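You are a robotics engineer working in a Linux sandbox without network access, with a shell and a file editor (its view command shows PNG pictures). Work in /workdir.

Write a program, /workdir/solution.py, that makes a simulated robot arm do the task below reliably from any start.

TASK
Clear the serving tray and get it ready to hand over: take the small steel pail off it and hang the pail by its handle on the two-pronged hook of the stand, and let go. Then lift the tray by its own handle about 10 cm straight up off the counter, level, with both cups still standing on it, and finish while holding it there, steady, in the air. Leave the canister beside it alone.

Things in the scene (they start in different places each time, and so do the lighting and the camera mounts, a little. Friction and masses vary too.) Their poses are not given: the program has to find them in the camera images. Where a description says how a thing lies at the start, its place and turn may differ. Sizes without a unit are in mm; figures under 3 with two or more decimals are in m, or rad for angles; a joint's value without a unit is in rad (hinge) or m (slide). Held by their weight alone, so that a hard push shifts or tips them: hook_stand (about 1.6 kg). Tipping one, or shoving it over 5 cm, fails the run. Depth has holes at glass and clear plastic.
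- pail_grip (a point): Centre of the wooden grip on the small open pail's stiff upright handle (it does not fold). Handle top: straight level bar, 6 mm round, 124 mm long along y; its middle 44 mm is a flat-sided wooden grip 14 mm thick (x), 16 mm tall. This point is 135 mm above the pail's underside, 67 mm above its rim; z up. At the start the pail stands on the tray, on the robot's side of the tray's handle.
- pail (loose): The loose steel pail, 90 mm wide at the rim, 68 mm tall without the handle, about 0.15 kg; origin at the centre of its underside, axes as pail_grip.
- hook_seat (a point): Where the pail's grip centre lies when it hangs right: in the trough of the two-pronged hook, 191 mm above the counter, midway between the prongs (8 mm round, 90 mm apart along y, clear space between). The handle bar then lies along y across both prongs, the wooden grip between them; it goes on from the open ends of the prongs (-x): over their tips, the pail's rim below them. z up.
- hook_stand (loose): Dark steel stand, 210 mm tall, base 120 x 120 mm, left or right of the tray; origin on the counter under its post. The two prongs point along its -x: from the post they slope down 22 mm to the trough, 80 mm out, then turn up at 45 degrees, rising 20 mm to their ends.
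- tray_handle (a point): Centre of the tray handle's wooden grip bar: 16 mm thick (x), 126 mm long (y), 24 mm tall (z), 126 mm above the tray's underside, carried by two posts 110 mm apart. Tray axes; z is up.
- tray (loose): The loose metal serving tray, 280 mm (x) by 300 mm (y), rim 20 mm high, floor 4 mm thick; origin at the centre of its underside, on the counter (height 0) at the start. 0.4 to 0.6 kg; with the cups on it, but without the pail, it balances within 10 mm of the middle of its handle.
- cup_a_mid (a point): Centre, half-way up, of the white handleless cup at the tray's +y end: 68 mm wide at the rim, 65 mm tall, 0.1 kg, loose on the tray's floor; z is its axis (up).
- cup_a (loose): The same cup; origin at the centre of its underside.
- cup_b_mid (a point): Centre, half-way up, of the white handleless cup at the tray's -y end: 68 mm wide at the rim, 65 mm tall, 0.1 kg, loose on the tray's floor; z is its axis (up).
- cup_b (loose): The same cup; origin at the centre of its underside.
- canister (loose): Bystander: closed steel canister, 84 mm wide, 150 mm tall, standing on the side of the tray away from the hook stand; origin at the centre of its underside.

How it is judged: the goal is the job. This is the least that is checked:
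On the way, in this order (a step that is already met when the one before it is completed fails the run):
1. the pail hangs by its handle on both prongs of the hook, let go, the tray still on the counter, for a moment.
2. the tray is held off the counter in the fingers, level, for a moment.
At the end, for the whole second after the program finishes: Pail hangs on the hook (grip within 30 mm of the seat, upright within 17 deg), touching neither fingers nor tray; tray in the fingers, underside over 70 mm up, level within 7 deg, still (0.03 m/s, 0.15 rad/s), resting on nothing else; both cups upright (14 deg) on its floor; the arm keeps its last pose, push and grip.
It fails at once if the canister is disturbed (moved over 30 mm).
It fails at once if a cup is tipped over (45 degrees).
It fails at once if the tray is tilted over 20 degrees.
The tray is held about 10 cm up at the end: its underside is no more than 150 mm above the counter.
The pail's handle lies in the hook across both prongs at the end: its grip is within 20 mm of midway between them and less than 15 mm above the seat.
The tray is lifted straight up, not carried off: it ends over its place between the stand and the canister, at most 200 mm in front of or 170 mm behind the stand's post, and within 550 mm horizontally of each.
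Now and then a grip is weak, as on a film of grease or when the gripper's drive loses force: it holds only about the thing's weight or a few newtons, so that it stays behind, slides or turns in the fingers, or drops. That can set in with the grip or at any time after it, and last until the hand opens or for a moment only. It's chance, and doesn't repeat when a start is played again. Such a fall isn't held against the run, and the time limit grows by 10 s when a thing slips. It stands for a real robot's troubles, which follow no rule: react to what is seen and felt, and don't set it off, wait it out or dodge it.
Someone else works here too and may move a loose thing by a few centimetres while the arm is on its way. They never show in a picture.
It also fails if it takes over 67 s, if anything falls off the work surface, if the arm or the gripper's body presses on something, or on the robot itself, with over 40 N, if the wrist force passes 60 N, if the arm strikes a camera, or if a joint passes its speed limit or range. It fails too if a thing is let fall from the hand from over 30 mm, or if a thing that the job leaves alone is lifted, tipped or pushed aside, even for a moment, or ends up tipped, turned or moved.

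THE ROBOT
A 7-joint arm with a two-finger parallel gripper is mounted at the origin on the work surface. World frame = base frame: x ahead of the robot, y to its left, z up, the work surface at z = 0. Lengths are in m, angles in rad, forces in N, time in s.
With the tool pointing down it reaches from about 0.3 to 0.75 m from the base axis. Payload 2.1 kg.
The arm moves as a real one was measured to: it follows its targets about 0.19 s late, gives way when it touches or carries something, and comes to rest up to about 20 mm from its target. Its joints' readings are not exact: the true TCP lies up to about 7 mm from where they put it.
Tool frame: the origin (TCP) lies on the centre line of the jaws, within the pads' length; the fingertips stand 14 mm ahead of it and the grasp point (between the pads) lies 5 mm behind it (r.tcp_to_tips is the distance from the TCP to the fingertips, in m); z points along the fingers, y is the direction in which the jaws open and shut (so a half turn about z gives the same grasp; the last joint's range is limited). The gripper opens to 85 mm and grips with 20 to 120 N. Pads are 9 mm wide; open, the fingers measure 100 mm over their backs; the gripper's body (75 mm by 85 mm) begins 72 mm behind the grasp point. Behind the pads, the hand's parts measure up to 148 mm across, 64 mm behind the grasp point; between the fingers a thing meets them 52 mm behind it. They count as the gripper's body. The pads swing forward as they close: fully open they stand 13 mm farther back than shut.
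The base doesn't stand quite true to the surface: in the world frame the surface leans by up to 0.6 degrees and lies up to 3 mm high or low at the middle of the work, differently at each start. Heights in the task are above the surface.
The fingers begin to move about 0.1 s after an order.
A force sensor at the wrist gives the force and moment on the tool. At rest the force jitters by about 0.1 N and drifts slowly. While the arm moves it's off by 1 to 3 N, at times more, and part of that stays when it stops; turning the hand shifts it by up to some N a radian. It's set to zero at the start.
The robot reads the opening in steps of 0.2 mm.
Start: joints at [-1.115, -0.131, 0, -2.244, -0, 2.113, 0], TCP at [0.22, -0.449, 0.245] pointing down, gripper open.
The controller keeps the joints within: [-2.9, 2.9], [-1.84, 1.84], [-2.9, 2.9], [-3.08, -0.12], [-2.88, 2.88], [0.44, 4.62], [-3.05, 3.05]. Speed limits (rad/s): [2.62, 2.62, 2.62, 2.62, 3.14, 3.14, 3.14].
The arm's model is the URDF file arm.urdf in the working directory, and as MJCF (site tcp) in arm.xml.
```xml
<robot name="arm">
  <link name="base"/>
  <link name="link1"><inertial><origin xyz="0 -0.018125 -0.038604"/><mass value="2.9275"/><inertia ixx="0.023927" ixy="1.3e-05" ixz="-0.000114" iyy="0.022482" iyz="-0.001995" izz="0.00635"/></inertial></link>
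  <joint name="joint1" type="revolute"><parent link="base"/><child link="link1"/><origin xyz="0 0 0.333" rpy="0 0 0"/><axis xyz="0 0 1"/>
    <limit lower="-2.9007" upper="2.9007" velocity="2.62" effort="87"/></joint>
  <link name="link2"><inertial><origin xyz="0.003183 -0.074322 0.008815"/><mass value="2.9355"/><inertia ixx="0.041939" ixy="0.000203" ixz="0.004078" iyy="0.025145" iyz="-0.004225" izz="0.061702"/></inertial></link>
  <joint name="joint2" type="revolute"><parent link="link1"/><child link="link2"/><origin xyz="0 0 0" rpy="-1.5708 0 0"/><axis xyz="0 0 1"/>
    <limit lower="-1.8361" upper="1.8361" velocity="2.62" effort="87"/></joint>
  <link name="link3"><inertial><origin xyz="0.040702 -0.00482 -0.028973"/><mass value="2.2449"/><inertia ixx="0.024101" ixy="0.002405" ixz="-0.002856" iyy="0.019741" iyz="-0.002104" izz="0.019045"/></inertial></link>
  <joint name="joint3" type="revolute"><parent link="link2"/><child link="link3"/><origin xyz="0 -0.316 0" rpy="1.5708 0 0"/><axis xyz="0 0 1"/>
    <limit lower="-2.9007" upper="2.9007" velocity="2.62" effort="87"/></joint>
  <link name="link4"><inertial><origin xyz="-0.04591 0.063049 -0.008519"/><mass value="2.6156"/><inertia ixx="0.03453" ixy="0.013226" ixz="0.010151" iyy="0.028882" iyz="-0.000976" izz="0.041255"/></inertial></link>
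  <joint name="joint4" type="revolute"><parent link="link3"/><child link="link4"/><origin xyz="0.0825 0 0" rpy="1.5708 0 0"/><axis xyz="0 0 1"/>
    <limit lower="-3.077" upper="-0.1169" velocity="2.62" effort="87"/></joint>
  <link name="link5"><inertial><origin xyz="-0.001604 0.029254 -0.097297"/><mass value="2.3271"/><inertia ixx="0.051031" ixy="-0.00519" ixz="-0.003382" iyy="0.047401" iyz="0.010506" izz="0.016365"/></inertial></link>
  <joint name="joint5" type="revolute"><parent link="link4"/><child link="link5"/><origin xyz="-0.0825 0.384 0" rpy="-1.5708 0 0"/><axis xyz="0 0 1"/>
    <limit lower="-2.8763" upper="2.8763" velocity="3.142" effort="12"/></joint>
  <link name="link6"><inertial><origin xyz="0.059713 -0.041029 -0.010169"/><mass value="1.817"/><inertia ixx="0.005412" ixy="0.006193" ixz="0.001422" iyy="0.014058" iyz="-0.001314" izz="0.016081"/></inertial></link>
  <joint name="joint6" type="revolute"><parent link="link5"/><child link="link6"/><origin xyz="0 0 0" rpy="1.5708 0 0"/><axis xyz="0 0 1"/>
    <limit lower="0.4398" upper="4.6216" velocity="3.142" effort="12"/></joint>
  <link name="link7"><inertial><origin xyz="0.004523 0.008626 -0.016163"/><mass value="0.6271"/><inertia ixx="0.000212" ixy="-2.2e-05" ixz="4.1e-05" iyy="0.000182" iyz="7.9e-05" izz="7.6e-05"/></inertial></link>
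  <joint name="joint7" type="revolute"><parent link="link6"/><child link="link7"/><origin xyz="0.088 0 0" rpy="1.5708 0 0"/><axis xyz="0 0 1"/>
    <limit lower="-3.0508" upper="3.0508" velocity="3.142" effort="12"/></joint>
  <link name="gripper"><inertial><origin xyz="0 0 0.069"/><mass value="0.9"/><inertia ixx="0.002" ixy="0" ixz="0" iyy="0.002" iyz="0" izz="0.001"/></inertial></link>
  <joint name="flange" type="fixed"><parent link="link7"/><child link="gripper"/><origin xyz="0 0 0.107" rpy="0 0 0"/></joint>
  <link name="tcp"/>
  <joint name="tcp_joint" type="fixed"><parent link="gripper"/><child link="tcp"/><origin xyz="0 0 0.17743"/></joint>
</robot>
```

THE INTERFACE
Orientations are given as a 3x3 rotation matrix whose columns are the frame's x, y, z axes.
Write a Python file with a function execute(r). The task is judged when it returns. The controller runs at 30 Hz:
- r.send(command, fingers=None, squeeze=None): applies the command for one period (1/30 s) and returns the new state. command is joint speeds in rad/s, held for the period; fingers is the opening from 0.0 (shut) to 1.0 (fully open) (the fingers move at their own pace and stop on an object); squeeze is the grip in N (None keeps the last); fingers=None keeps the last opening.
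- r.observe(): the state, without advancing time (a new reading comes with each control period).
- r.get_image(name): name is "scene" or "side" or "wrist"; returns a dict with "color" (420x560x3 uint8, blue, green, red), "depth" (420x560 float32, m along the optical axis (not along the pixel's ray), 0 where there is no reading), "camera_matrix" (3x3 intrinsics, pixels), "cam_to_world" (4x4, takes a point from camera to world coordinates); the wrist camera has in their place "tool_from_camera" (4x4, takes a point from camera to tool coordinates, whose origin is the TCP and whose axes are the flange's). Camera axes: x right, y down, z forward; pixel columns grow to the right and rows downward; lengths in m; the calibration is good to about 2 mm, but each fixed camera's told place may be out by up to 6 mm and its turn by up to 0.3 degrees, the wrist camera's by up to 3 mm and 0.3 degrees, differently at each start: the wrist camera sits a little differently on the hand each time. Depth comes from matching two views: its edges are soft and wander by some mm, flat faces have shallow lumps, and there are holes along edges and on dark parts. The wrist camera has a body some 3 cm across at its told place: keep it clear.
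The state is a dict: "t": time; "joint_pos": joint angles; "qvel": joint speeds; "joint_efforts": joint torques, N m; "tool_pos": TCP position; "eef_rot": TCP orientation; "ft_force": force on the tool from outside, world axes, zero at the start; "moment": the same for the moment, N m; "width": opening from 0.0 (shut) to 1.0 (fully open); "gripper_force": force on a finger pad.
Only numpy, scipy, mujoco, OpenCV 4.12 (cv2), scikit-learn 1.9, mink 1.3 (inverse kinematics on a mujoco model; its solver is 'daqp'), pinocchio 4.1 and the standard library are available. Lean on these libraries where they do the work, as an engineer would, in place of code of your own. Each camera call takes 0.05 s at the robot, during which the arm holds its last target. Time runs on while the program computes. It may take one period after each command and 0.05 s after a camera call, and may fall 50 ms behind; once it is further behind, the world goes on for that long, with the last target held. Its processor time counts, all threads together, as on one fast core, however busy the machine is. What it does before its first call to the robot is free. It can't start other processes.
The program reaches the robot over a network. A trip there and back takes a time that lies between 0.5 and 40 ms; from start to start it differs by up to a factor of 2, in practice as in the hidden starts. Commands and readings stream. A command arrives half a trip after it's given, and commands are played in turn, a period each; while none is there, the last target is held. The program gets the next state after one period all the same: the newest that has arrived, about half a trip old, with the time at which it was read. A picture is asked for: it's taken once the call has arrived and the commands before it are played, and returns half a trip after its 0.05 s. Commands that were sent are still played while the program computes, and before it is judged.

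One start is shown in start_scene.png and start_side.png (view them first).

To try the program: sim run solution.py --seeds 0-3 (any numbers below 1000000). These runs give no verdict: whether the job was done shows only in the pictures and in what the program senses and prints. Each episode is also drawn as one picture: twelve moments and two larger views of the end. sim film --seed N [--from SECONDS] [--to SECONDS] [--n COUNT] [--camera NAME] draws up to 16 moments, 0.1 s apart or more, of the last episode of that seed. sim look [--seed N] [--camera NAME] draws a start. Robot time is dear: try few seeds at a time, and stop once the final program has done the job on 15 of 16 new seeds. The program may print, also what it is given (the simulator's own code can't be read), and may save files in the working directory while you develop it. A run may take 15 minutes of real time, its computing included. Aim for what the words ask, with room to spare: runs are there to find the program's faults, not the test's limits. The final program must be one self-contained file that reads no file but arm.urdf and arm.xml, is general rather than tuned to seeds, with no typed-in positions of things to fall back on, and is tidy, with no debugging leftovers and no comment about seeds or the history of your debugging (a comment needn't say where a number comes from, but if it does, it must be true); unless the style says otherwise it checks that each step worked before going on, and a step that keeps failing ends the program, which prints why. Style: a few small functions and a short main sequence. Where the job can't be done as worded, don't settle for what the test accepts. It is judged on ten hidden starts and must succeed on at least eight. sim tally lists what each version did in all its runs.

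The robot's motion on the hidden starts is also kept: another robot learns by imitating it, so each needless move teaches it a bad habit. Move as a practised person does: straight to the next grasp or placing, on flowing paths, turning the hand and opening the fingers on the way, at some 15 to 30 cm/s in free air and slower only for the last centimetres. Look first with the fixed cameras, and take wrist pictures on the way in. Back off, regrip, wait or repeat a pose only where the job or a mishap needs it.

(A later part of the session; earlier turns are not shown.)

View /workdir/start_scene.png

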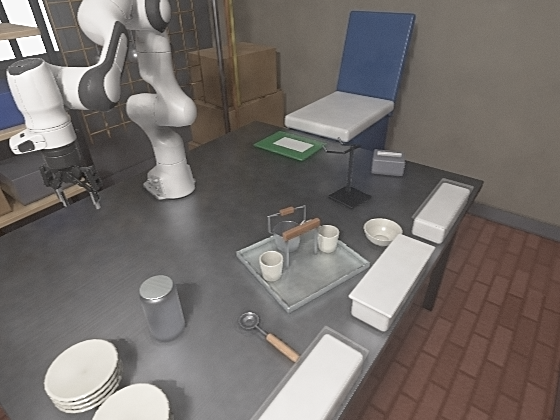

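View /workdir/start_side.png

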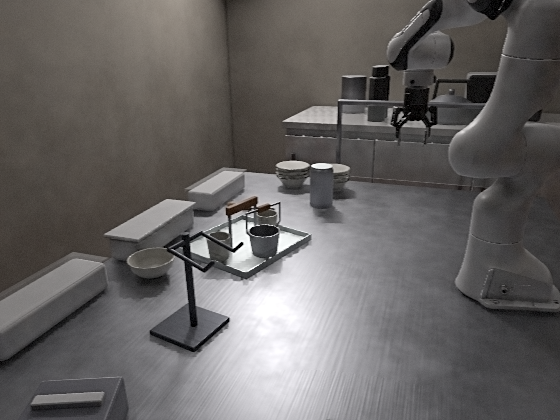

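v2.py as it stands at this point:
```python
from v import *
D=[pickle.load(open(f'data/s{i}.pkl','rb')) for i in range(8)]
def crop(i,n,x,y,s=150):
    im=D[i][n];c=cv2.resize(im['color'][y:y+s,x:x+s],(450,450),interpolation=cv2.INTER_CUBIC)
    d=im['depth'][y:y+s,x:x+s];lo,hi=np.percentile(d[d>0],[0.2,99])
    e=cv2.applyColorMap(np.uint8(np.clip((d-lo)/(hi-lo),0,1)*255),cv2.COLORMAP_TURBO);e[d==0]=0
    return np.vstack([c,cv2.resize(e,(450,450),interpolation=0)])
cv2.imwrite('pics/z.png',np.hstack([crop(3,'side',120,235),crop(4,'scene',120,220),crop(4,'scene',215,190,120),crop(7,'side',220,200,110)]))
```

```bash
cd /workdir; cat > solution.py <<'E'
"""Hang the pail on the hook, then lift the tray 10 cm and hold it there.

A thing's pose is [x, y, z, yaw, pitch, roll]; a goal for the hand is [x, y, z, yaw],
with the jaws closing along the x axis of that yaw. Units are m, rad, N and s.
"""
from collections import namedtuple

import cv2
import mink
import mujoco
import numpy as np
from numpy.linalg import norm
from scipy.optimize import least_squares
from scipy.spatial import cKDTree
from scipy.spatial.transform import Rotation

DT = 1 / 30
FAST, MEDIUM, SLOW = 0.28, 0.16, 0.08
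ACCEL, BRAKE = 1.0, 0.5
METRIC = np.array([1, 1, 1, 0.15])  # weighs a turn of the hand against a shift
LEAD, LAG = 0.09, 0.11              # the arm's delay: the part fed forward, the part left
GAIN_P, GAIN_I = 0.8, 4.0
STROKE, OPENING = 0.085, 0.046      # jaws fully open, and open for a handle
FORCE_LIMIT = 30
TRAVEL_HEIGHT = 0.275               # the empty hand clears the stand here
HOVER = 0.04                        # TCP over a handle, fingertips still clear of it
GRASP_DEPTH = 0.008                 # TCP below the centre of a grasped handle
STANDOFF, ENTRY = 0.08, 0.037       # pail's grip in front of and above the seat, going on
LIFT = 0.10
ATTEMPTS = 4


class Mishap(Exception):
    """A step did not work; the message says why."""


# ---------------------------------------------------------------- shapes

def rot_z(angle):
    c, s = np.cos(angle), np.sin(angle)
    return np.array([[c, -s, 0], [s, c, 0], [0, 0, 1]])


def local(pose, points):
    """World points in the frame of a pose."""
    return (points - pose[:3]) @ Rotation.from_euler("ZYX", pose[3:]).as_matrix()


def at(pose, x=0.0, y=0.0, z=0.0):
    """The goal at an offset along the levelled axes of a pose."""
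    return np.r_[pose[:3] + rot_z(pose[3]) @ [x, y, z], pose[3]]


def wire(radius, *corners):
    return [(*a, *b, radius) for a, b in zip(corners, corners[1:])]


class Shape:
    """Rods, and a wooden block at the origin if there is one. Arguments are in mm.

    height is that of the origin over the counter at rest; marker is where, seen from
    above, the part lies that a search starts from: the wood, or else the post.
    """

    def __init__(self, name, height, rods, wood=None, marker=(0, 0, 0)):
        self.name, self.height = name, height / 1000
        self.marker = np.array(marker) / 1000
        self.wood = None if wood is None else np.array(wood) / 1000
        rods = np.array(rods) / 1000
        self.start, self.span, self.radius = rods[:, :3], rods[:, 3:6] - rods[:, :3], rods[:, 6]
        self.samples = np.vstack([
            np.linspace(a, a + span, 2 + min(int(norm(span) / 0.02), 6))[1:]
            for a, span in zip(self.start, self.span)])

    def distance(self, points):
        """Signed distance from points in the shape's frame to its surface."""
        length2 = (self.span ** 2).sum(1)
        along = points @ self.span.T - (self.start * self.span).sum(1)
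        away2 = (points ** 2).sum(1)[:, None] - 2 * points @ self.start.T + (self.start ** 2).sum(1)
        t = np.clip(along / length2, 0, 1)
        gap = (np.sqrt(abs(away2 - 2 * t * along + t * t * length2)) - self.radius).min(1)
        if self.wood is None:
            return gap
        out = abs(points) - self.wood / 2
        return np.minimum(gap, norm(np.maximum(out, 0), axis=1) + np.minimum(out.max(1), 0))


PAIL = Shape(
    "pail", 139, wood=(14, 44, 16),
    rods=wire(3, (0, -62, -50), (0, -62, 0), (0, 62, 0), (0, 62, -50))
    + wire(2, *[(45 * np.cos(a), 45 * np.sin(a), -69) for a in np.linspace(0, 2 * np.pi, 17)]))
TRAY = Shape(
    "tray", 126, wood=(16, 126, 24),
    rods=wire(5, (0, -55, -60), (0, -55, 7), (0, 55, 7), (0, 55, -60))
    + wire(3, *[(138 * i, 148 * j, -109) for i, j in [(1, 1), (1, -1), (-1, -1), (-1, 1), (1, 1)]]))
HOOK = Shape(
    "hook", 191, marker=(80, 0, 0),
    rods=wire(4, (-20, -45, 12), (0, -45, -8), (80, -45, 14), (80, 45, 14), (0, 45, -8), (-20, 45, 12))
    + wire(8, (80, 0, 12), (80, 0, -160)))


# ---------------------------------------------------------------- seeing

View = namedtuple("View", "points wood hand")


def cloud(image, cam_to_world, step=1):
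    """World points of a picture, and which of them have the colour of wood."""
    k, depth = image["camera_matrix"], image["depth"][::step, ::step]
    v, u = np.nonzero(depth)
    d = depth[v, u]
    points = np.c_[(u * step - k[0, 2]) / k[0, 0] * d, (v * step - k[1, 2]) / k[1, 1] * d, d]
    hsv = cv2.cvtColor(image["color"], cv2.COLOR_BGR2HSV)
    wood = cv2.inRange(hsv, (2, 70, 30), (20, 255, 255))[v * step, u * step] > 0
    return points @ cam_to_world[:3, :3].T + cam_to_world[:3, 3], wood


def thin(points, cell):
    """One point for each occupied cell of a grid."""
    keys = np.floor(points / cell).astype(int) @ [1, 1 << 12, 1 << 24]
    return points[np.unique(keys, return_index=True)[1]]


def refine(shape, points, pose):
    """Fit a shape's pose to the points near its surface, with a weak pull to upright."""
    p = local(pose, points)
    points = points[((p > shape.samples.min(0) - 0.03) & (p < shape.samples.max(0) + 0.03)).all(1)]
    for gate in (0.012, 0.005):
        near = points[shape.distance(local(pose, points)) < gate]
        near = near[::len(near) // 300 + 1]
        if len(near) < 20:
            raise Mishap(f"the {shape.name} is not to be seen")
        pose = least_squares(
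            lambda x: np.r_[shape.distance(local(x, near)), 0.05 * x[4:]], pose, loss="soft_l1",
            f_scale=0.001, x_scale=[1, 1, 1, 15, 15, 15], ftol=1e-3, max_nfev=12).x
    return pose


def match(shape, points, markers, yaws):
    """Try a shape at each marker and yaw, and refine the pose that the points cover best."""
    if not len(markers):
        raise Mishap(f"the {shape.name} is not to be seen")
    markers, tree = thin(markers, 0.007), cKDTree(thin(points, 0.004), balanced_tree=False)
    trials = np.array([markers[:, None] + (shape.samples - shape.marker) @ rot_z(a).T for a in yaws])
    cost = np.minimum(tree.query(trials, distance_upper_bound=0.015)[0], 0.015).mean(2)
    i, j = np.unravel_index(cost.argmin(), cost.shape)
    pose = refine(shape, points, np.r_[markers[j] - rot_z(yaws[i]) @ shape.marker, yaws[i], 0, 0])
    placed = pose[:3] + Rotation.from_euler("ZYX", pose[3:]).apply(shape.samples)
    if np.mean(tree.query(placed, distance_upper_bound=0.01)[0] < 0.01) < 0.3:
        raise Mishap(f"too little of the {shape.name} is seen")
    return pose


def survey(r, *shapes):
    """Find shapes standing anywhere within reach, with the fixed cameras."""
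    images = [r.get_image(name) for name in ("scene", "side")]
    points, wood = map(np.concatenate, zip(*[cloud(im, im["cam_to_world"]) for im in images]))
    x, y, z = points.T
    keep = (x > 0.15) & (x * x + y * y < 0.85 ** 2) & (z > -0.02) & (z < 0.225)
    points, wood = points[keep], wood[keep]
    flat = points[points[:, 2] < 0.015][::40]
    plane = least_squares(lambda p: flat[:, :2] @ p[:2] + p[2] - flat[:, 2], np.zeros(3),
                          loss="cauchy", f_scale=0.002).x
    height = points[:, 2] - points[:, :2] @ plane[:2] - plane[2]
    poses = {}
    for shape in shapes:
        rise = shape.height - height
        pick = (abs(rise) < 0.02) & (wood | (shape.wood is None))
        markers = points[pick] + np.outer(rise[pick], [0, 0, 1])
        poses[shape] = match(shape, points[height > 0.014], markers, np.radians(range(-90, 90, 10)))
    return poses


def track(shape, view, pose, radius=0.07):
    """Find a shape in a wrist view, near where it is expected."""
    p = view.points - pose[:3]
    keep = (p[:, 2] > shape.samples[:, 2].min() - 0.01) & (p[:, 2] < 0.04)
    near = keep & (norm((p - rot_z(pose[3]) @ shape.marker)[:, :2], axis=1) < radius)
    markers = view.points[near & (p[:, 2] < -0.03 if shape.wood is None else view.wood)]
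    if shape.wood is None or not len(markers):
        markers[:, 2] = pose[2]
    else:
        markers[:, 2] = np.percentile(markers[:, 2], 80) - shape.wood[2] / 2
    return match(shape, view.points[keep], markers, pose[3] + np.linspace(-0.3, 0.3, 5))


# ---------------------------------------------------------------- moving

class Arm:
    """Steers the downward hand along smooth paths and trims out the arm's sag and friction."""

    def __init__(self, r):
        model = mujoco.MjModel.from_xml_path("arm.xml")
        self.ik = mink.Configuration(model)
        self.tcp = mink.FrameTask("tcp", "site", position_cost=1.0, orientation_cost=1.0)
        self.posture = mink.PostureTask(model, cost=[0, 0, 0.05, 0, 0, 0, 0])
        self.limits = [mink.ConfigurationLimit(model, min_distance_from_limits=0.1)]
        self.r, self.state = r, r.observe()
        self.ik.update(self.state["joint_pos"])
        self.posture.set_target(self.ik.q)
        self.sent, self.expected, self.trim = self.ik.q, self.ik.q, np.zeros(7)
        self.velocity = np.zeros(4)
        self.opening, self.squeeze, self.held_width = OPENING, None, None
        self.face(-1)

    def face(self, side):
        """Of the two equal grasps, use the one whose camera looks to that side (+1: left)."""
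        self.turn = side * np.pi / 2
        self.ref = self.pose()

    def pose(self):
        """The hand's measured pose; its yaw runs on without a jump across the work area."""
        x_axis, q = self.state["eef_rot"][:, 0], self.state["joint_pos"]
        yaw = np.unwrap([q[0] + q[2] - q[6], np.arctan2(x_axis[1], x_axis[0])])[1]
        return np.r_[self.state["tool_pos"], yaw - self.turn]

    def width(self):
        return self.state["width"] * STROKE

    def send(self, target):
        """Play one period; raise if the hand runs into something or loses what it holds."""
        before = self.state
        speeds = np.clip((target - self.sent) / DT, -2, 2)
        self.sent = self.sent + speeds * DT
        self.receive(self.r.send(speeds, fingers=self.opening / STROKE, squeeze=self.squeeze))
        if norm(self.state["ft_force"]) > FORCE_LIMIT >= norm(before["ft_force"]):
            self.velocity[:] = 0
            raise Mishap("the hand ran into something")
        if self.held_width and self.width() < self.held_width - 0.004:
            self.held_width = None
            raise Mishap("the handle slipped out of the fingers")

    def receive(self, state):
        share = 1 - np.exp((self.state["t"] - state["t"]) / LAG)
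        self.expected = self.expected + share * (self.ik.q - self.expected)
        self.state = state

    def step(self, velocity):
        """Advance one period, easing the hand's velocity towards the given one."""
        change = velocity - self.velocity
        self.velocity += change * min(0.6, ACCEL * DT / max(norm(change * METRIC), 1e-9))
        self.ref = self.ref + self.velocity * DT
        down = mink.SO3.from_rpy_radians(np.pi, 0, self.ref[3] + self.turn)
        self.tcp.set_target(mink.SE3.from_rotation_and_translation(down, self.ref[:3]))
        speeds = mink.solve_ik(self.ik, [self.tcp, self.posture], DT, "daqp",
                               damping=1e-5, limits=self.limits)
        self.ik.integrate_inplace(speeds, DT)
        error = self.expected - self.state["joint_pos"]
        self.trim = np.clip(self.trim + GAIN_I * error * DT, -0.12, 0.12)
        self.send(self.ik.q + LEAD * speeds + GAIN_P * error + self.trim)

    def move(self, goal, speed=FAST, within=0.001, beyond=0.0):
        """Head for a goal and return, still moving, once within a distance of it.

        beyond is how far the path goes on after the goal, and so puts off the braking.
        """
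        while (gap := norm((goal - self.ref) * METRIC)) > within:
            left = gap + beyond
            self.step((goal - self.ref) / gap * min(speed, np.sqrt(2 * BRAKE * left), 7 * left))

    def settle(self):
        """Stop, and give the arm a moment to catch up with its path."""
        for _ in range(12):
            if norm((self.pose() - self.ref) * METRIC) < 0.002 and norm(self.velocity) < 0.01:
                break
            self.step(np.zeros(4))

    def hold(self, seconds):
        for _ in range(round(seconds / DT)):
            self.send(self.sent)

    def grasp(self, shape, squeeze):
        """Close on a shape's wooden grip and check that it is between the pads."""
        self.opening, self.squeeze = 0.0, squeeze
        for _ in range(45):
            before = self.width()
            self.hold(DT)
            if self.state["gripper_force"] > 0.7 * squeeze or (
                    self.width() < OPENING / 2 and abs(self.width() - before) < 1e-4):
                break
        self.hold(2 * DT)
        if abs(self.width() - shape.wood[0]) > 0.004:
            raise Mishap(f"the fingers missed the {shape.name}'s grip")
        self.held_width = self.width()

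    def release(self):
        self.opening, self.held_width = OPENING, None
        for _ in range(45):
            if self.width() > 0.7 * OPENING:
                return
            self.hold(DT)
        raise Mishap("the fingers do not open")

    def look(self):
        """A wrist picture as world points, without the hand, and the hand's pose for it."""
        before, hand = self.state, self.pose()
        image = self.r.get_image("wrist")
        self.receive(self.r.observe())
        share = 1 - 0.055 / max(self.state["t"] - before["t"], 0.055)
        hand += share * (self.pose() - hand)
        rotation = before["eef_rot"] + share * (self.state["eef_rot"] - before["eef_rot"])
        points, wood = cloud(image, image["tool_from_camera"], step=3)
        x, y, z = points.T
        fingers = (z < 0.02) & (abs(x) < 0.022) & (abs(y) > self.width() / 2 - 0.003)
        keep = (z > -0.03) & ~fingers
        return View(points[keep] @ rotation.T + hand[:3], wood[keep], hand)


# ---------------------------------------------------------------- the job

def update(scene, shape, view):
    """Refresh a thing's pose from a wrist view; return how far it is from where it was."""
    old = scene[shape]
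    scene[shape] = track(shape, view, old)
    return norm((scene[shape] - old)[:4] * [1, 1, 0, 0.06])


def in_hand(shape, view):
    """The pose of the held thing, and its place relative to the TCP in the hand's axes."""
    pose = track(shape, view, at(view.hand), radius=0.025)
    return pose, (pose[:3] - view.hand[:3]) @ rot_z(view.hand[3])


def take(arm, scene, shape, squeeze):
    """Swing in over a handle, following it in wrist pictures, and grasp it."""
    arm.move(at(scene[shape], z=TRAVEL_HEIGHT - shape.height), within=0.08, beyond=0.05)
    arm.move(at(scene[shape], z=2 * HOVER), within=0.06, beyond=HOVER)
    update(scene, shape, arm.look())
    arm.move(at(scene[shape], z=1.5 * HOVER), within=0.025, beyond=0.02)
    arm.move(at(scene[shape], z=HOVER), MEDIUM, within=0.012)
    for _ in range(ATTEMPTS):
        if update(scene, shape, arm.look()) < 0.008:
            break
        arm.move(at(scene[shape], z=HOVER), MEDIUM, within=0.004)
    else:
        raise Mishap(f"the {shape.name} does not keep its place")
    arm.move(at(scene[shape], z=0.015), SLOW, within=0.01, beyond=0.02)
    arm.move(at(scene[shape], z=-GRASP_DEPTH), SLOW)
    arm.settle()
    arm.grasp(shape, squeeze)


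def way_round(start, scene):
    """A point beside the hook's mouth by which the pail clears prongs and tray handle."""
    hook, tray = scene[HOOK], scene[TRAY]
    x, y, _ = local(hook, start[:3])
    share = min(0.13 / abs(y), 1)
    x = min(-STANDOFF + share * (x + STANDOFF), -STANDOFF)
    handle = np.linspace(at(tray, y=-0.063), at(tray, y=0.063), 9)[:, None, :2]
    for bow in np.arange(0, 0.1, 0.01):
        via = at(hook, x - bow, share * y, ENTRY - GRASP_DEPTH)
        path = np.r_[np.linspace(start, via, 20), np.linspace(via, at(hook, -STANDOFF), 10)]
        gaps = norm(path[:, :2] - handle, axis=2).min(0)
        if gaps.min() >= min(0.072, gaps[0] - 0.002):
            break
    return via


def hang_pail(arm, scene):
    take(arm, scene, PAIL, squeeze=60)
    arm.move(at(arm.ref, z=HOOK.height + ENTRY - PAIL.height), MEDIUM, within=0.03, beyond=0.1)
    arm.move(way_round(arm.ref, scene), within=0.03, beyond=0.1)

    grip = np.array([0, 0, GRASP_DEPTH])

    def goal(x, z):
        return at(scene[HOOK], *([x, 0, z] - grip))

    arm.move(goal(-STANDOFF, ENTRY), within=0.06)
    update(scene, HOOK, arm.look())
    for _ in range(ATTEMPTS):
        arm.move(goal(-0.055, ENTRY), MEDIUM, within=0.008)
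        view = arm.look()
        grip = in_hand(PAIL, view)[1]
        if update(scene, HOOK, view) < 0.008:
            break
    else:
        raise Mishap("the hook does not keep its place")
    arm.move(goal(-0.03, ENTRY), SLOW, within=0.008, beyond=0.05)
    arm.move(goal(0, ENTRY - 0.005), SLOW, within=0.012, beyond=0.03)
    arm.move(goal(0.001, 0), SLOW)
    arm.settle()
    arm.release()
    arm.move(at(arm.ref, z=0.09), within=0.04, beyond=0.1)
    view = arm.look()
    update(scene, HOOK, view)
    scene[PAIL] = track(PAIL, view, scene[HOOK])
    if (abs(local(scene[HOOK], scene[PAIL][:3])) > [0.02, 0.016, 0.01]).any():
        raise Mishap("the pail does not hang in the trough of the hook")


def lift_tray(arm, scene):
    take(arm, scene, TRAY, squeeze=110)
    arm.move(at(arm.ref, z=LIFT), 0.12)
    arm.settle()
    arm.hold(0.2)
    pose, grip = in_hand(TRAY, arm.look())


def execute(r):
    arm = Arm(r)
    scene = survey(r, PAIL, TRAY, HOOK)
    arm.face(np.sign(scene[HOOK][1] - scene[TRAY][1]))
    hang_pail(arm, scene)
    lift_tray(arm, scene)
E
cat > tail.py <<'E'

import pickle as _pk, time as _tm, traceback as _tb
_exec,_match=execute,match
np.set_printoptions(precision=4,suppress=True,linewidth=200)
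class _P:
    def __init__(s,r): s.r=r;s.log=[];s.pics=[];s.fits=[]
    def observe(s): return s.r.observe()
    def send(s,c,**k):
        st=s.r.send(c,**k);s.log.append((c,k,st,_A[0].ref.copy()));return st
    def get_image(s,n):
        a=s.r.observe();im=s.r.get_image(n);s.pics.append((n,im,a,s.r.observe()));return im
_A=[];_i=Arm.__init__
def _init(s,r): _A[:]=[s];_i(s,r)
Arm.__init__=_init
def execute(r):
    global match
    p=_P(r)
    def match(sh,*a):
        t=_tm.process_time();x=_match(sh,*a);s=r.observe()
        p.fits.append(f"{s['t']:.2f} {sh.name} {x} rel {((x[:3]-s['tool_pos'])*1e3).round(1)} {(_tm.process_time()-t)*1e3:.0f}ms");return x
    try: _exec(p)
    except Exception: print(_tb.format_exc()[-500:])
    k=int(p.pics[0][1]['cam_to_world'][0,3]*1e7)
    print('key',k,'end',r.observe()['t'])
    for _ in range(30): p.send(np.zeros(7))
    for n in('scene','side','wrist'): p.get_image(n)
    _pk.dump((p.log,p.pics,p.fits),open(f'/workdir/data/r{k}.pkl','wb'))
E
cat > show.py <<'E'
import pickle,sys,numpy as np,cv2
np.set_printoptions(precision=3,suppress=True,linewidth=200)
log,pics,fits=pickle.load(open(f'data/r{sys.argv[1]}.pkl','rb'))
print('\n'.join(fits))
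if len(sys.argv)>2:
  a,b,n=map(float,sys.argv[2:5])
  for i in range(1,len(log),int(n)):
    c,k,s,ref=log[i];p=log[i-1][2]
    if a<=s['t']<=b: print(f"{s['t']:.2f}",(s['tool_pos']*1e3).round(1),((s['tool_pos']-ref[:3])*1e3).round(1),'v%.2f'%(np.linalg.norm(s['tool_pos']-p['tool_pos'])/max(s['t']-p['t'],1e-3)),s['ft_force'].round(1),'w%.1f g%.0f'%(s['width']*85,s['gripper_force']),'tilt%.1f'%np.degrees(np.arccos(-s['eef_rot'][2,2])))
I=[cv2.putText(im['color'].copy(),'%.2f'%a['t'],(5,25),0,.8,(0,255,255),2) for n,im,a,b in pics[2:]]
while len(I)%4:I.append(I[0]*0)
cv2.imwrite('pics/z.png',cv2.resize(np.vstack([np.hstack(I[i:i+4]) for i in range(0,len(I),4)]),None,fx=.8,fy=.8))
E
cat solution.py tail.py > dev.py; sim run dev.py --seeds 3; python3 show.py 11165406 0 30 3
```

View /workdir/pics/z.png

```text
seed 3: ran (18.04 s, 0.23 s of it while the program computed)
  peaks (forces smoothed over 0.04 s; joint_speed as a share of its limit): {'wrist_N': 10.07, 'joint_speed': 0.34}; upsets: ['hook_stand was moved 25 mm at 6.5 s']
  printed:
    key 11165406 end 15.4417
seed 3 drawn, picture: /workdir/pics/film_10_3.png
1 run
0.23 pail [ 0.4312 -0.0655  0.1336 -0.1815 -0.045   0.0428] rel [ 211.4  382.8 -109.6] 49ms
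0.23 tray [ 0.5233 -0.0474  0.1244  0.0386 -0.0113  0.0065] rel [ 303.5  400.9 -118.8] 48ms
0.32 hook [ 0.4708  0.4297  0.1872  0.0202 -0.0206  0.0085] rel [251.  878.1 -56. ] 54ms
2.47 pail [ 0.4368 -0.0589  0.1386 -0.1281 -0.0139 -0.0227] rel [  24.3   32.7 -126.6] 20ms
2.95 pail [ 0.4356 -0.0568  0.1394 -0.1299 -0.0266 -0.0158] rel [  1.    4.9 -41.4] 17ms
6.87 hook [ 0.4649  0.449   0.194   0.0029 -0.0253 -0.0025] rel [ 67.3  78.9 -24.5] 38ms
7.38 pail [ 0.4146  0.4154  0.2261 -0.0132 -0.0403 -0.0155] rel [-6.3 -4.2  3.2] 18ms
7.38 hook [ 0.4628  0.4493  0.1941 -0.0029 -0.0365  0.0009] rel [ 41.9  29.7 -28.8] 20ms
9.66 hook [ 0.4639  0.4487  0.1967  0.004  -0.0337  0.0003] rel [  0.5   2.4 -31. ] 24ms
9.66 pail [ 0.4666  0.4472  0.196   0.0111  0.0029 -0.0086] rel [  3.2   0.9 -31.7] 24ms
11.64 tray [ 0.5283 -0.0531  0.1275  0.0092 -0.0172 -0.0224] rel [  20.3  -24.9 -134.5] 33ms
12.12 tray [ 0.5267 -0.0546  0.1278  0.0076 -0.0176 -0.0106] rel [ -2.9 -20.4 -52.2] 27ms
15.44 tray [ 0.5301 -0.0638  0.2276  0.0089 -0.0159 -0.0102] rel [ 0.3 -8.6  5.6] 41ms
0.38 [ 219.8 -448.3  243.2] [-1.2 -2.2 -0.2] v0.00 [-0.1  0.2  0.1] w84.9 g0 tilt0.2
0.48 [ 220.  -448.1  243. ] [ -5.9 -10.9  -1. ] v0.01 [-0.4 -1.   0.2] w80.3 g0 tilt0.2
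0.58 [ 223.2 -444.3  241.4] [-11.2 -22.4  -3.6] v0.08 [-1.7 -0.4  0.3] w65.5 g0 tilt0.4
0.68 [ 232.9 -431.9  239.5] [-11.6 -28.3  -6.8] v0.20 [-1.1 -0.8 -0.3] w50.5 g0 tilt0.8
0.78 [ 248.4 -409.5  239.6] [ -6.4 -24.4  -8. ] v0.30 [-0.8 -0.9 -2.6] w45.9 g0 tilt0.9
0.88 [ 263.9 -382.6  243.1] [ -1.1 -16.1  -5.7] v0.31 [ 1.3  1.9 -0.6] w45.9 g0 tilt0.5
0.98 [ 274.  -358.5  248.9] [ -1.2 -10.6  -1.2] v0.24 [ 1.2  1.5 -0.6] w45.9 g0 tilt0.2
1.08 [ 278.3 -341.   254. ] [ -7.2 -11.6   2.6] v0.16 [ 0.3  0.2 -1.3] w45.9 g0 tilt0.9
1.18 [ 281.6 -327.8  256. ] [-14.1 -17.    3.3] v0.13 [-0.9 -0.5 -0.1] w45.9 g0 tilt1.3
1.28 [ 289.4 -313.5  254.4] [-16.6 -21.3   0.4] v0.19 [-1.2 -0.7 -0.1] w45.9 g0 tilt1.1
1.38 [ 302.8 -294.6  251.4] [-13.4 -21.   -3.9] v0.26 [-1.8 -0.9  0.8] w45.9 g0 tilt0.4
1.48 [ 319.1 -272.1  250.1] [ -7.5 -17.1  -6.4] v0.28 [ 0.7 -0.3 -1.4] w45.9 g0 tilt0.2
1.58 [ 333.5 -250.4  251.6] [ -3.3 -13.9  -6.2] v0.25 [-0.9 -0.4  0.2] w45.9 g0 tilt0.4
1.68 [ 343.1 -232.2  255.6] [ -4.  -14.4  -3.5] v0.19 [1.6 0.6 0.6] w45.9 g0 tilt0.3
1.78 [ 348.8 -217.   260.4] [ -8.5 -17.7   0. ] v0.16 [-0.4 -0.3 -0.1] w45.9 g0 tilt0.1
1.88 [ 354.3 -201.3  263.9] [-13.3 -20.6   2.2] v0.18 [-1.5 -1.5 -1.5] w45.9 g0 tilt0.4
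1.98 [ 362.7 -182.5  265.1] [-15.1 -20.3   2.2] v0.22 [-0.8 -1.1  0.5] w45.9 g0 tilt0.5
2.08 [ 373.1 -160.   264.6] [-15.  -16.4   0.4] v0.26 [-1.9  0.   0.9] w45.9 g0 tilt0.5
2.18 [ 382.3 -136.7  263.1] [-16.  -11.6  -2.4] v0.24 [-1.1  0.1 -0.9] w45.9 g0 tilt0.3
2.28 [ 391.8 -117.   262.8] [-16.7 -10.3  -2.9] v0.21 [ 0.1  0.7 -0.5] w45.9 g0 tilt0.1
2.38 [ 403.3 -102.1  264.9] [-14.2 -11.8   7.3] v0.18 [-1.9  0.8  1.4] w45.9 g0 tilt0.3
2.57 [420.6 -80.6 258.4] [-4.5 -3.4 17.8] v0.14 [-1.1  0.4 -0.1] w45.9 g0 tilt0.3
2.67 [426.  -75.  246.3] [-5.2 -7.3 26.4] v0.16 [ 0.   0.4 -0.6] w45.9 g0 tilt0.7
2.77 [431.8 -72.  226.4] [ -3.1 -10.2  24. ] v0.24 [-0.4 -1.5  0.5] w45.9 g0 tilt0.4
2.87 [435.  -66.9 200.8] [-1.2 -7.1 12.2] v0.27 [-0.1 -1.1 -1. ] w45.9 g0 tilt0.2
3.05 [433.1 -57.3 165.9] [ -3.1   1.6 -14. ] v0.11 [-1.3 -0.7 -1.9] w45.9 g0 tilt1.2
3.15 [433.7 -57.  164.5] [-2.4  1.3 -7.4] v0.04 [-1.5 -0.1 -1.5] w45.9 g0 tilt1.2
3.25 [437.7 -59.  171.4] [ 1.9 -1.4  7.4] v0.09 [-0.2 -1.  -0.2] w45.9 g0 tilt0.3
3.35 [440.  -60.4 176.4] [ 4.2 -3.  20.5] v0.04 [-1.1 -1.1  1.1] w45.9 g0 tilt0.5
3.45 [439.9 -60.4 172.9] [ 4.1 -3.2 24.9] v0.07 [-1.2 -0.5  1.5] w45.9 g0 tilt0.8
3.55 [435.7 -59.8 159.1] [ 0.  -2.8 19.1] v0.18 [-1.6  0.7  1.3] w45.9 g0 tilt0.6
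3.65 [430.5 -59.  139.9] [-5.1 -2.1  5.2] v0.20 [-0.8 -1.2 -0.2] w45.9 g0 tilt0.1
3.75 [428.3 -58.  123.9] [-7.3 -1.1 -8.5] v0.13 [-1.3 -0.3 -1.2] w45.9 g0 tilt0.6
3.85 [429.7 -57.2 117.8] [ -5.9  -0.3 -14.2] v0.03 [-1.4 -0.8 -2. ] w45.9 g0 tilt0.8
3.95 [436.1 -57.3 122.4] [ 0.5 -0.5 -9.4] v0.11 [-0.7 -0.5 -0.6] w45.9 g0 tilt0.2
4.05 [444.2 -58.2 131.3] [ 8.6 -1.4 -0.6] v0.11 [-0.5 -1.2  0.7] w45.9 g0 tilt1.0
4.15 [445.6 -58.4 137.5] [10.  -1.5  5.6] v0.05 [-0.4 -0.7  0.1] w45.9 g0 tilt1.4
4.25 [441.9 -57.9 138.6] [ 6.2 -1.1  6.7] v0.04 [-0.6 -0.8  0.6] w45.9 g0 tilt0.8
4.35 [437.3 -57.3 135.7] [ 1.7 -0.5  3.9] v0.05 [-1.1 -1.1 -0.7] w41.3 g0 tilt0.1
4.45 [433.9 -56.9 133.1] [-1.7 -0.   1.2] v0.04 [-1.4 -0.7 -0.1] w26.5 g0 tilt0.3
4.55 [432.7 -56.7 132.2] [-2.9  0.1  0.3] v0.00 [-2.1 -0.4  4.8] w12.1 g49 tilt0.4
4.65 [432.5 -56.7 132.2] [-3.1  0.2 -0.8] v0.00 [-1.2 -0.6  0.1] w11.7 g59 tilt0.4
4.75 [432.6 -56.7 132.2] [ -3.    0.2 -10.7] v0.00 [-1.2 -0.7 -1.4] w11.7 g59 tilt0.4
4.85 [434.8 -57.  134.8] [ -0.8  -0.1 -23.6] v0.06 [-1.3  0.2 -4.2] w11.7 g58 tilt0.1
4.95 [437.6 -57.3 146.1] [  2.   -0.5 -28.3] v0.15 [-2.  -0.2 -3.9] w11.7 g58 tilt0.0
5.05 [438.9 -57.5 168. ] [  3.3  -0.7 -22.4] v0.25 [-0.2 -1.3 -3.5] w11.7 g58 tilt0.1
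5.15 [438.5 -57.4 195.8] [ 3.2 -3.5 -9.1] v0.28 [ 0.1 -0.6 -0.9] w11.7 g58 tilt0.1
5.25 [436.3 -56.7 220.4] [  2.4 -14.4   5.8] v0.22 [-0.1 -3.   0.9] w11.7 g58 tilt0.7
5.35 [433.3 -50.2 233.4] [  1.8 -28.1  14.3] v0.13 [-0.7 -2.6  1.1] w11.7 g59 tilt1.2
5.45 [431.2 -30.8 232.7] [  2.9 -35.4  13.2] v0.25 [ 0.4 -3.5  0.8] w11.7 g59 tilt0.9
5.55 [424.2   3.1 222.2] [ -0.8 -29.2   3. ] v0.40 [ 1.  -2.7 -3. ] w11.7 g59 tilt0.4
5.65 [415.8  42.6 211.7] [ -6.  -17.5  -7.3] v0.41 [-0.4  0.5 -1.5] w11.7 g58 tilt1.6
5.75 [411.8  76.4 208.5] [ -6.6 -11.3 -10.2] v0.31 [-0.3  2.3 -1.9] w11.7 g58 tilt1.5
5.85 [412.2  99.5 211.4] [ -3.  -16.   -6.9] v0.20 [-1.6  0.5 -2.1] w11.7 g58 tilt0.6
5.95 [413.9 115.9 217. ] [  2.1 -27.3  -1. ] v0.17 [-0.5 -0.9 -1.4] w11.7 g59 tilt0.3
6.05 [414.1 134.8 222.7] [  5.5 -36.2   5. ] v0.22 [-0.9 -3.2 -0.3] w11.7 g58 tilt1.0
6.15 [409.5 162.5 225.4] [  4.2 -36.3   8.1] v0.32 [-1.  -3.2 -1.4] w11.7 g59 tilt1.3
6.25 [400.6 197.7 223.6] [ -1.4 -28.9   6.6] v0.38 [-2.   0.4 -0.5] w11.7 g59 tilt1.0
6.35 [391.9 232.8 218.6] [ -6.8 -21.4   1.9] v0.35 [-2.   2.1 -2.4] w11.7 g58 tilt0.4
6.45 [388.5 262.1 213.3] [ -7.3 -19.9  -3.1] v0.27 [-1.5 -0.  -2.1] w11.7 g58 tilt0.2
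6.55 [391.8 285.4 210.4] [ -2.9 -24.6  -6. ] v0.23 [-1.8  0.  -2.8] w11.7 g58 tilt0.4
6.65 [398.6 307.6 211.3] [  4.8 -30.4  -5.1] v0.24 [ 0.  -0.1 -3. ] w11.7 g59 tilt0.0
6.75 [402.9 333.9 214.8] [ 10.  -31.8  -1.5] v0.29 [ 1.5 -0.6 -1. ] w11.7 g58 tilt0.8
6.93 [391.3 390.6 219.2] [-2.1  2.   2.5] v0.31 [-0.5  1.1 -1.3] w11.7 g58 tilt0.7
7.03 [384.6 411.  217. ] [-12.6   6.1  -1.1] v0.15 [-2.9  2.1 -1.7] w11.7 g59 tilt0.3
7.13 [389.  413.6 213.4] [-12.5  -6.6  -6.4] v0.09 [-1.6  0.7 -3.8] w11.7 g59 tilt0.1
7.23 [402.7 409.9 213.8] [ -3.1 -25.   -7.7] v0.16 [-0.1 -2.3 -3. ] w11.7 g58 tilt0.3
7.41 [422.9 425.2 225.4] [ 13.6 -18.5   3. ] v0.18 [ 1.1 -1.8 -1.7] w11.7 g59 tilt0.3
7.51 [422.2 443.5 229.5] [ 5.7 -2.4  6.6] v0.18 [ 1.6 -0.  -0.4] w11.7 g59 tilt0.6
7.61 [415.9 455.  226.2] [-8.5  8.3  2.9] v0.12 [-2.4  1.5 -0.6] w11.7 g59 tilt0.3
7.71 [414.6 454.8 219.1] [-17.8   7.7  -3.9] v0.08 [-2.7  0.4 -2. ] w11.7 g59 tilt0.4
7.81 [423.5 447.7 214.8] [-16.8   0.5  -7.1] v0.15 [-3. -2. -2.] w11.7 g59 tilt0.7
7.91 [440.5 439.6 216.3] [-7.6 -7.7 -4.5] v0.20 [-1.8 -1.2 -1.7] w11.7 g58 tilt0.4
8.01 [457.1 436.1 221.8] [  1.8 -11.1   2.9] v0.16 [ 0.2 -1.3 -1.3] w11.7 g59 tilt0.3
8.11 [465.6 439.2 225.9] [ 7.4 -8.1 13.9] v0.08 [ 0.6 -1.5  0.5] w11.7 g59 tilt0.5
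8.21 [464.8 445.7 221.9] [ 4.7 -1.6 17.6] v0.11 [-0.8 -1.1 -0.3] w11.7 g59 tilt0.3
8.31 [457.4 450.1 208.5] [-4.6  2.8 12.1] v0.17 [-1.9 -0.  -0.4] w11.7 g59 tilt0.9
8.41 [455.1 453.3 193. ] [-8.2  6.   2.5] v0.15 [-0.5 -0.1  1.4] w11.7 g59 tilt1.4
8.51 [463.5 455.3 185.1] [-0.5  8.  -2.9] v0.11 [-2.2 -1.6 20.8] w11.7 g62 tilt0.3
8.61 [469.6 452.8 187. ] [ 5.5  5.5 -0.4] v0.05 [-1.3 -0.4  0.9] w11.7 g59 tilt0.2
8.71 [471.1 449.8 187.4] [7.  2.5 0.1] v0.03 [-0.5 -0.5  0.6] w11.7 g59 tilt0.2
8.81 [469.1 448.1 186.7] [ 5.   0.8 -0.5] v0.03 [-1.1 -0.8  1.4] w11.7 g59 tilt0.0
8.91 [466.3 446.9 186. ] [ 2.2 -0.4 -1.3] v0.03 [-0.6 -0.7  0.5] w11.7 g59 tilt0.2
9.01 [465.1 446.7 186.3] [ 1.  -0.6 -0.9] v0.01 [ 0.5 -0.4 -0.3] w11.7 g59 tilt0.2
9.11 [464.9 446.5 186.3] [ 0.8 -0.8 -1. ] v0.01 [-0.8 -0.4 -0.3] w16.3 g0 tilt0.2
9.21 [464.1 446.3 185.5] [-0.  -1.  -1.8] v0.01 [-1.  -0.7  0.1] w31.3 g0 tilt0.3
9.31 [463.5 446.2 184.9] [-0.6 -1.1 -5.7] v0.01 [-1.2 -0.8  0. ] w45.3 g0 tilt0.4
9.41 [463.4 446.3 185.3] [ -0.7  -1.  -18.6] v0.01 [-1.  -0.5 -0.9] w45.9 g0 tilt0.4
9.51 [464.3 447.1 191.4] [  0.2  -0.2 -35.7] v0.10 [-0.1 -1.2 -1.9] w45.9 g0 tilt0.1
9.69 [462.8 445.7 241. ] [ -1.4  -0.8 -12.9] v0.33 [-0.6 -1.8 -0.6] w45.9 g0 tilt0.1
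9.79 [461.7 444.6 280.5] [-3.4  5.3  5.8] v0.36 [-1.7  0.4  3.2] w45.9 g0 tilt0.7
9.89 [460.5 442.4 302. ] [-6.3 17.3 13.6] v0.14 [-1.8 -0.8  3. ] w45.9 g0 tilt1.5
9.99 [462.4 434.5 301.1] [-6.8 30.3  6.3] v0.14 [-2.   1.   0.6] w45.9 g0 tilt1.1
10.09 [467.5 413.3 286.1] [-4.9 35.6 -8.8] v0.32 [-1.3  2.2 -0.6] w45.9 g0 tilt0.7
10.19 [476.6 380.3 271.3] [  0.9  30.3 -22.3] v0.39 [-0.7  1.5 -2.3] w45.9 g0 tilt2.4
10.29 [487.4 343.1 268.7] [  8.3  20.8 -23.5] v0.38 [ 0.3 -2.5 -1.4] w45.9 g0 tilt2.4
10.39 [492.3 309.3 280.7] [  9.9  14.8 -10. ] v0.35 [ 0.8 -0.3 -1.6] w45.9 g0 tilt1.1
10.49 [487.3 283.3 298.6] [ 1.6 16.6  9.3] v0.30 [-2.2 -1.8  1.7] w45.9 g0 tilt0.2
10.59 [477.1 263.1 309.1] [-11.9  24.1  21.2] v0.23 [-2.4 -1.1  2.1] w45.9 g0 tilt1.0
10.69 [471.9 242.3 304.7] [-20.4  31.1  18.2] v0.24 [-3.2  0.5  2.1] w45.9 g0 tilt0.9
10.79 [477.  215.1 288.5] [-18.7  31.6   3.4] v0.36 [-3.3  1.6 -1. ] w45.9 g0 tilt0.3
10.89 [488.5 180.3 272.1] [-10.6  24.7 -11.5] v0.41 [-1.1 -0.4 -3.2] w45.9 g0 tilt0.5
10.99 [500.3 144.6 265.3] [ -2.   16.7 -17. ] v0.36 [ 1.1 -1.7 -2.1] w45.9 g0 tilt0.9
11.09 [508.4 115.3 268.6] [  2.7  15.2 -12.3] v0.28 [-0.6 -2.2 -2.3] w45.9 g0 tilt0.6
11.19 [513.7  94.9 278.4] [ 4.7 22.6 -1. ] v0.22 [-0.1 -0.1 -0.4] w45.9 g0 tilt0.5
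11.29 [515.6  77.2 288. ] [ 3.3 32.6 10. ] v0.20 [-1.5  0.3  0.5] w45.9 g0 tilt1.5
11.39 [513.6  53.6 289.9] [-2.  36.4 14.3] v0.27 [-1.1  0.9  0.8] w45.9 g0 tilt1.5
11.49 [510.6  21.3 283. ] [-7.8 27.5 17.8] v0.36 [-2.  -0.4  0.8] w45.9 g0 tilt0.6
11.68 [509.6 -36.  255.4] [-11.2 -11.8   8.9] v0.34 [-1.  -3.7  1. ] w45.9 g0 tilt0.7
11.78 [513.3 -48.3 234.6] [-10.5 -11.5  12. ] v0.21 [-2.1 -5.  -1.7] w45.9 g0 tilt1.0
11.88 [520.5 -43.3 217.9] [-5.9  2.9 16.3] v0.20 [ 0.  -0.9 -0.2] w45.9 g0 tilt0.6
11.97 [527.3 -33.2 202.7] [-0.1 16.8 17.3] v0.19 [-0.4  1.3 -0.9] w45.9 g0 tilt0.1
12.16 [528.9 -37.4 175.3] [ 1.  14.5  1.2] v0.16 [-0.6 -0.  -0.7] w45.9 g0 tilt0.1
12.26 [526.5 -49.  165.1] [-1.2  3.7 -0.8] v0.14 [-1.2 -0.7 -0.5] w45.9 g0 tilt0.4
12.36 [525.7 -56.5 162.7] [-1.6 -3.1  4.8] v0.05 [-0.7 -1.9 -0.9] w45.9 g0 tilt0.5
12.46 [527.8 -56.9 163.1] [ 0.8 -2.9 13.2] v0.03 [-0.6 -1.3 -0.1] w45.9 g0 tilt0.1
12.56 [529.4 -53.6 160.7] [ 2.5  0.5 18.8] v0.06 [ 0.  -0.8  1.3] w45.9 g0 tilt0.5
12.66 [528.  -49.9 151.5] [ 1.2  4.4 17.6] v0.12 [-0.9 -0.1  1.4] w45.9 g0 tilt0.6
12.76 [524.8 -48.7 136.7] [-1.9  5.7 10.4] v0.16 [-1.  -1.  -0.3] w45.9 g0 tilt0.2
12.86 [522.8 -49.3 121.2] [-3.8  5.2 -0.9] v0.15 [-1.7 -0.3 -1.4] w45.9 g0 tilt0.3
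12.96 [523.  -51.2 110.7] [-3.6  3.4 -9.7] v0.08 [-0.1 -0.5 -1.4] w45.9 g0 tilt0.5
13.06 [523.9 -53.4 109.1] [ -2.7   1.2 -11.1] v0.03 [-1.5 -1.  -0.9] w45.9 g0 tilt0.4
13.16 [529.1 -54.9 114.6] [ 2.4 -0.3 -5.7] v0.09 [-0.8 -0.7 -0.9] w45.9 g0 tilt0.3
13.26 [534.1 -55.4 121.7] [ 7.5 -0.8  1.5] v0.08 [-1.3 -1.5 -0.3] w45.9 g0 tilt1.1
13.36 [534.5 -55.5 125.6] [ 7.8 -0.9  5.3] v0.03 [-0.8 -0.8  1. ] w45.9 g0 tilt1.3
13.46 [531.4 -55.1 125. ] [ 4.7 -0.6  4.8] v0.04 [-0.2 -0.6  0.3] w45.9 g0 tilt0.7
13.56 [528.1 -54.8 123.1] [ 1.4 -0.2  2.9] v0.03 [-1.3 -0.8 -1.4] w36.3 g0 tilt0.2
13.66 [526.4 -54.6 121.9] [-0.2 -0.   1.7] v0.01 [-0.9 -0.6 -0.2] w21.5 g0 tilt0.0
13.76 [526.4 -54.6 122.3] [-0.3 -0.   2.1] v0.00 [-2.5 -0.7  6.7] w12.3 g109 tilt0.0
13.86 [526.4 -54.6 122.3] [-0.3 -0.1 -1.3] v0.00 [-0.6 -0.9 -0.8] w12.3 g108 tilt0.0
13.96 [526.5 -54.6 122.4] [ -0.2  -0.1 -12.1] v0.00 [-1.  -0.5 -3.3] w12.3 g108 tilt0.0
14.06 [527.  -54.7 123.5] [  0.3  -0.1 -22.9] v0.02 [-1.1 -0.6 -8.1] w12.3 g108 tilt0.1
14.16 [525.3 -54.5 128.6] [ -1.4   0.1 -29.7] v0.08 [-1.8 -0.6 -9.8] w12.3 g108 tilt0.5
14.26 [524.2 -54.4 142.7] [ -2.5   0.2 -27.7] v0.17 [ -1.6  -0.3 -10.5] w12.3 g108 tilt0.9
14.36 [525.4 -54.5 165.2] [ -1.3   0.1 -17.2] v0.25 [-0.8 -0.7 -8.6] w12.3 g108 tilt0.7
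14.46 [527.4 -54.7 190. ] [ 0.7 -0.1 -4.4] v0.24 [-0.2  0.4 -6.3] w12.3 g108 tilt0.3
14.56 [527.3 -54.7 209. ] [ 0.6 -0.1  2.6] v0.16 [-0.3 -1.1 -5.7] w12.3 g108 tilt1.0
14.66 [524.3 -54.4 217.9] [-2.4  0.2  2.9] v0.07 [-1.1 -1.  -6.1] w12.3 g108 tilt0.9
14.76 [520.8 -54.  218.4] [-5.8  0.6 -0.1] v0.04 [-1.   0.  -7.2] w12.3 g108 tilt0.2
14.86 [519.1 -53.8 216. ] [-7.6  0.8 -3.6] v0.03 [-1.6 -1.2 -7.9] w12.3 g108 tilt0.4
14.96 [520.4 -53.9 214.4] [-6.3  0.6 -5.3] v0.02 [-1.3 -0.2 -8.6] w12.3 g108 tilt0.5
15.06 [523.9 -54.3 215.4] [-2.8  0.3 -4.3] v0.05 [-1.2 -1.2 -8.5] w12.3 g108 tilt0.3
15.16 [527.8 -54.7 218.6] [ 1.2 -0.2 -1.1] v0.05 [-0.1 -0.6 -7. ] w12.3 g108 tilt0.1
15.26 [530.2 -55.1 221.5] [ 3.5 -0.5  1.7] v0.03 [-0.5 -0.7 -7.4] w12.3 g108 tilt0.4
15.36 [530.3 -55.2 222.2] [ 3.7 -0.6  2.4] v0.00 [-0.7 -0.6 -7.5] w12.3 g108 tilt0.4
15.54 [529.5 -55.1 221.9] [ 2.8 -0.6  2.1] v0.00 [-0.6 -0.7 -8. ] w12.3 g108 tilt0.2
15.64 [529.4 -55.1 221.9] [ 2.7 -0.6  2.1] v0.00 [-0.6 -0.5 -7.9] w12.3 g108 tilt0.2
15.74 [529.4 -55.1 221.9] [ 2.7 -0.5  2.1] v0.00 [-0.6 -0.5 -8.1] w12.3 g108 tilt0.2
15.84 [529.4 -55.1 222. ] [ 2.7 -0.5  2.3] v0.01 [-0.9 -1.  -8.5] w11.3 g112 tilt0.1
15.94 [529.3 -55.2 221.9] [ 2.7 -0.6  2.2] v0.00 [-0.6 -0.7 -8.1] w11.3 g112 tilt0.1
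16.04 [529.3 -55.2 221.9] [ 2.7 -0.6  2.2] v0.00 [-1.  -0.9 -7.8] w11.3 g112 tilt0.1
16.14 [529.3 -55.2 221.9] [ 2.7 -0.6  2.2] v0.00 [-1.1 -0.8 -7.9] w11.3 g112 tilt0.1
16.24 [529.3 -55.2 221.9] [ 2.7 -0.6  2.2] v0.00 [-0.6 -0.6 -8.1] w11.3 g112 tilt0.1
16.34 [529.3 -55.2 221.9] [ 2.7 -0.6  2.2] v0.00 [-0.9 -0.7 -8. ] w11.3 g112 tilt0.1
16.44 [529.3 -55.2 221.9] [ 2.7 -0.6  2.2] v0.00 [-0.7 -0.5 -8. ] w11.3 g112 tilt0.1
```

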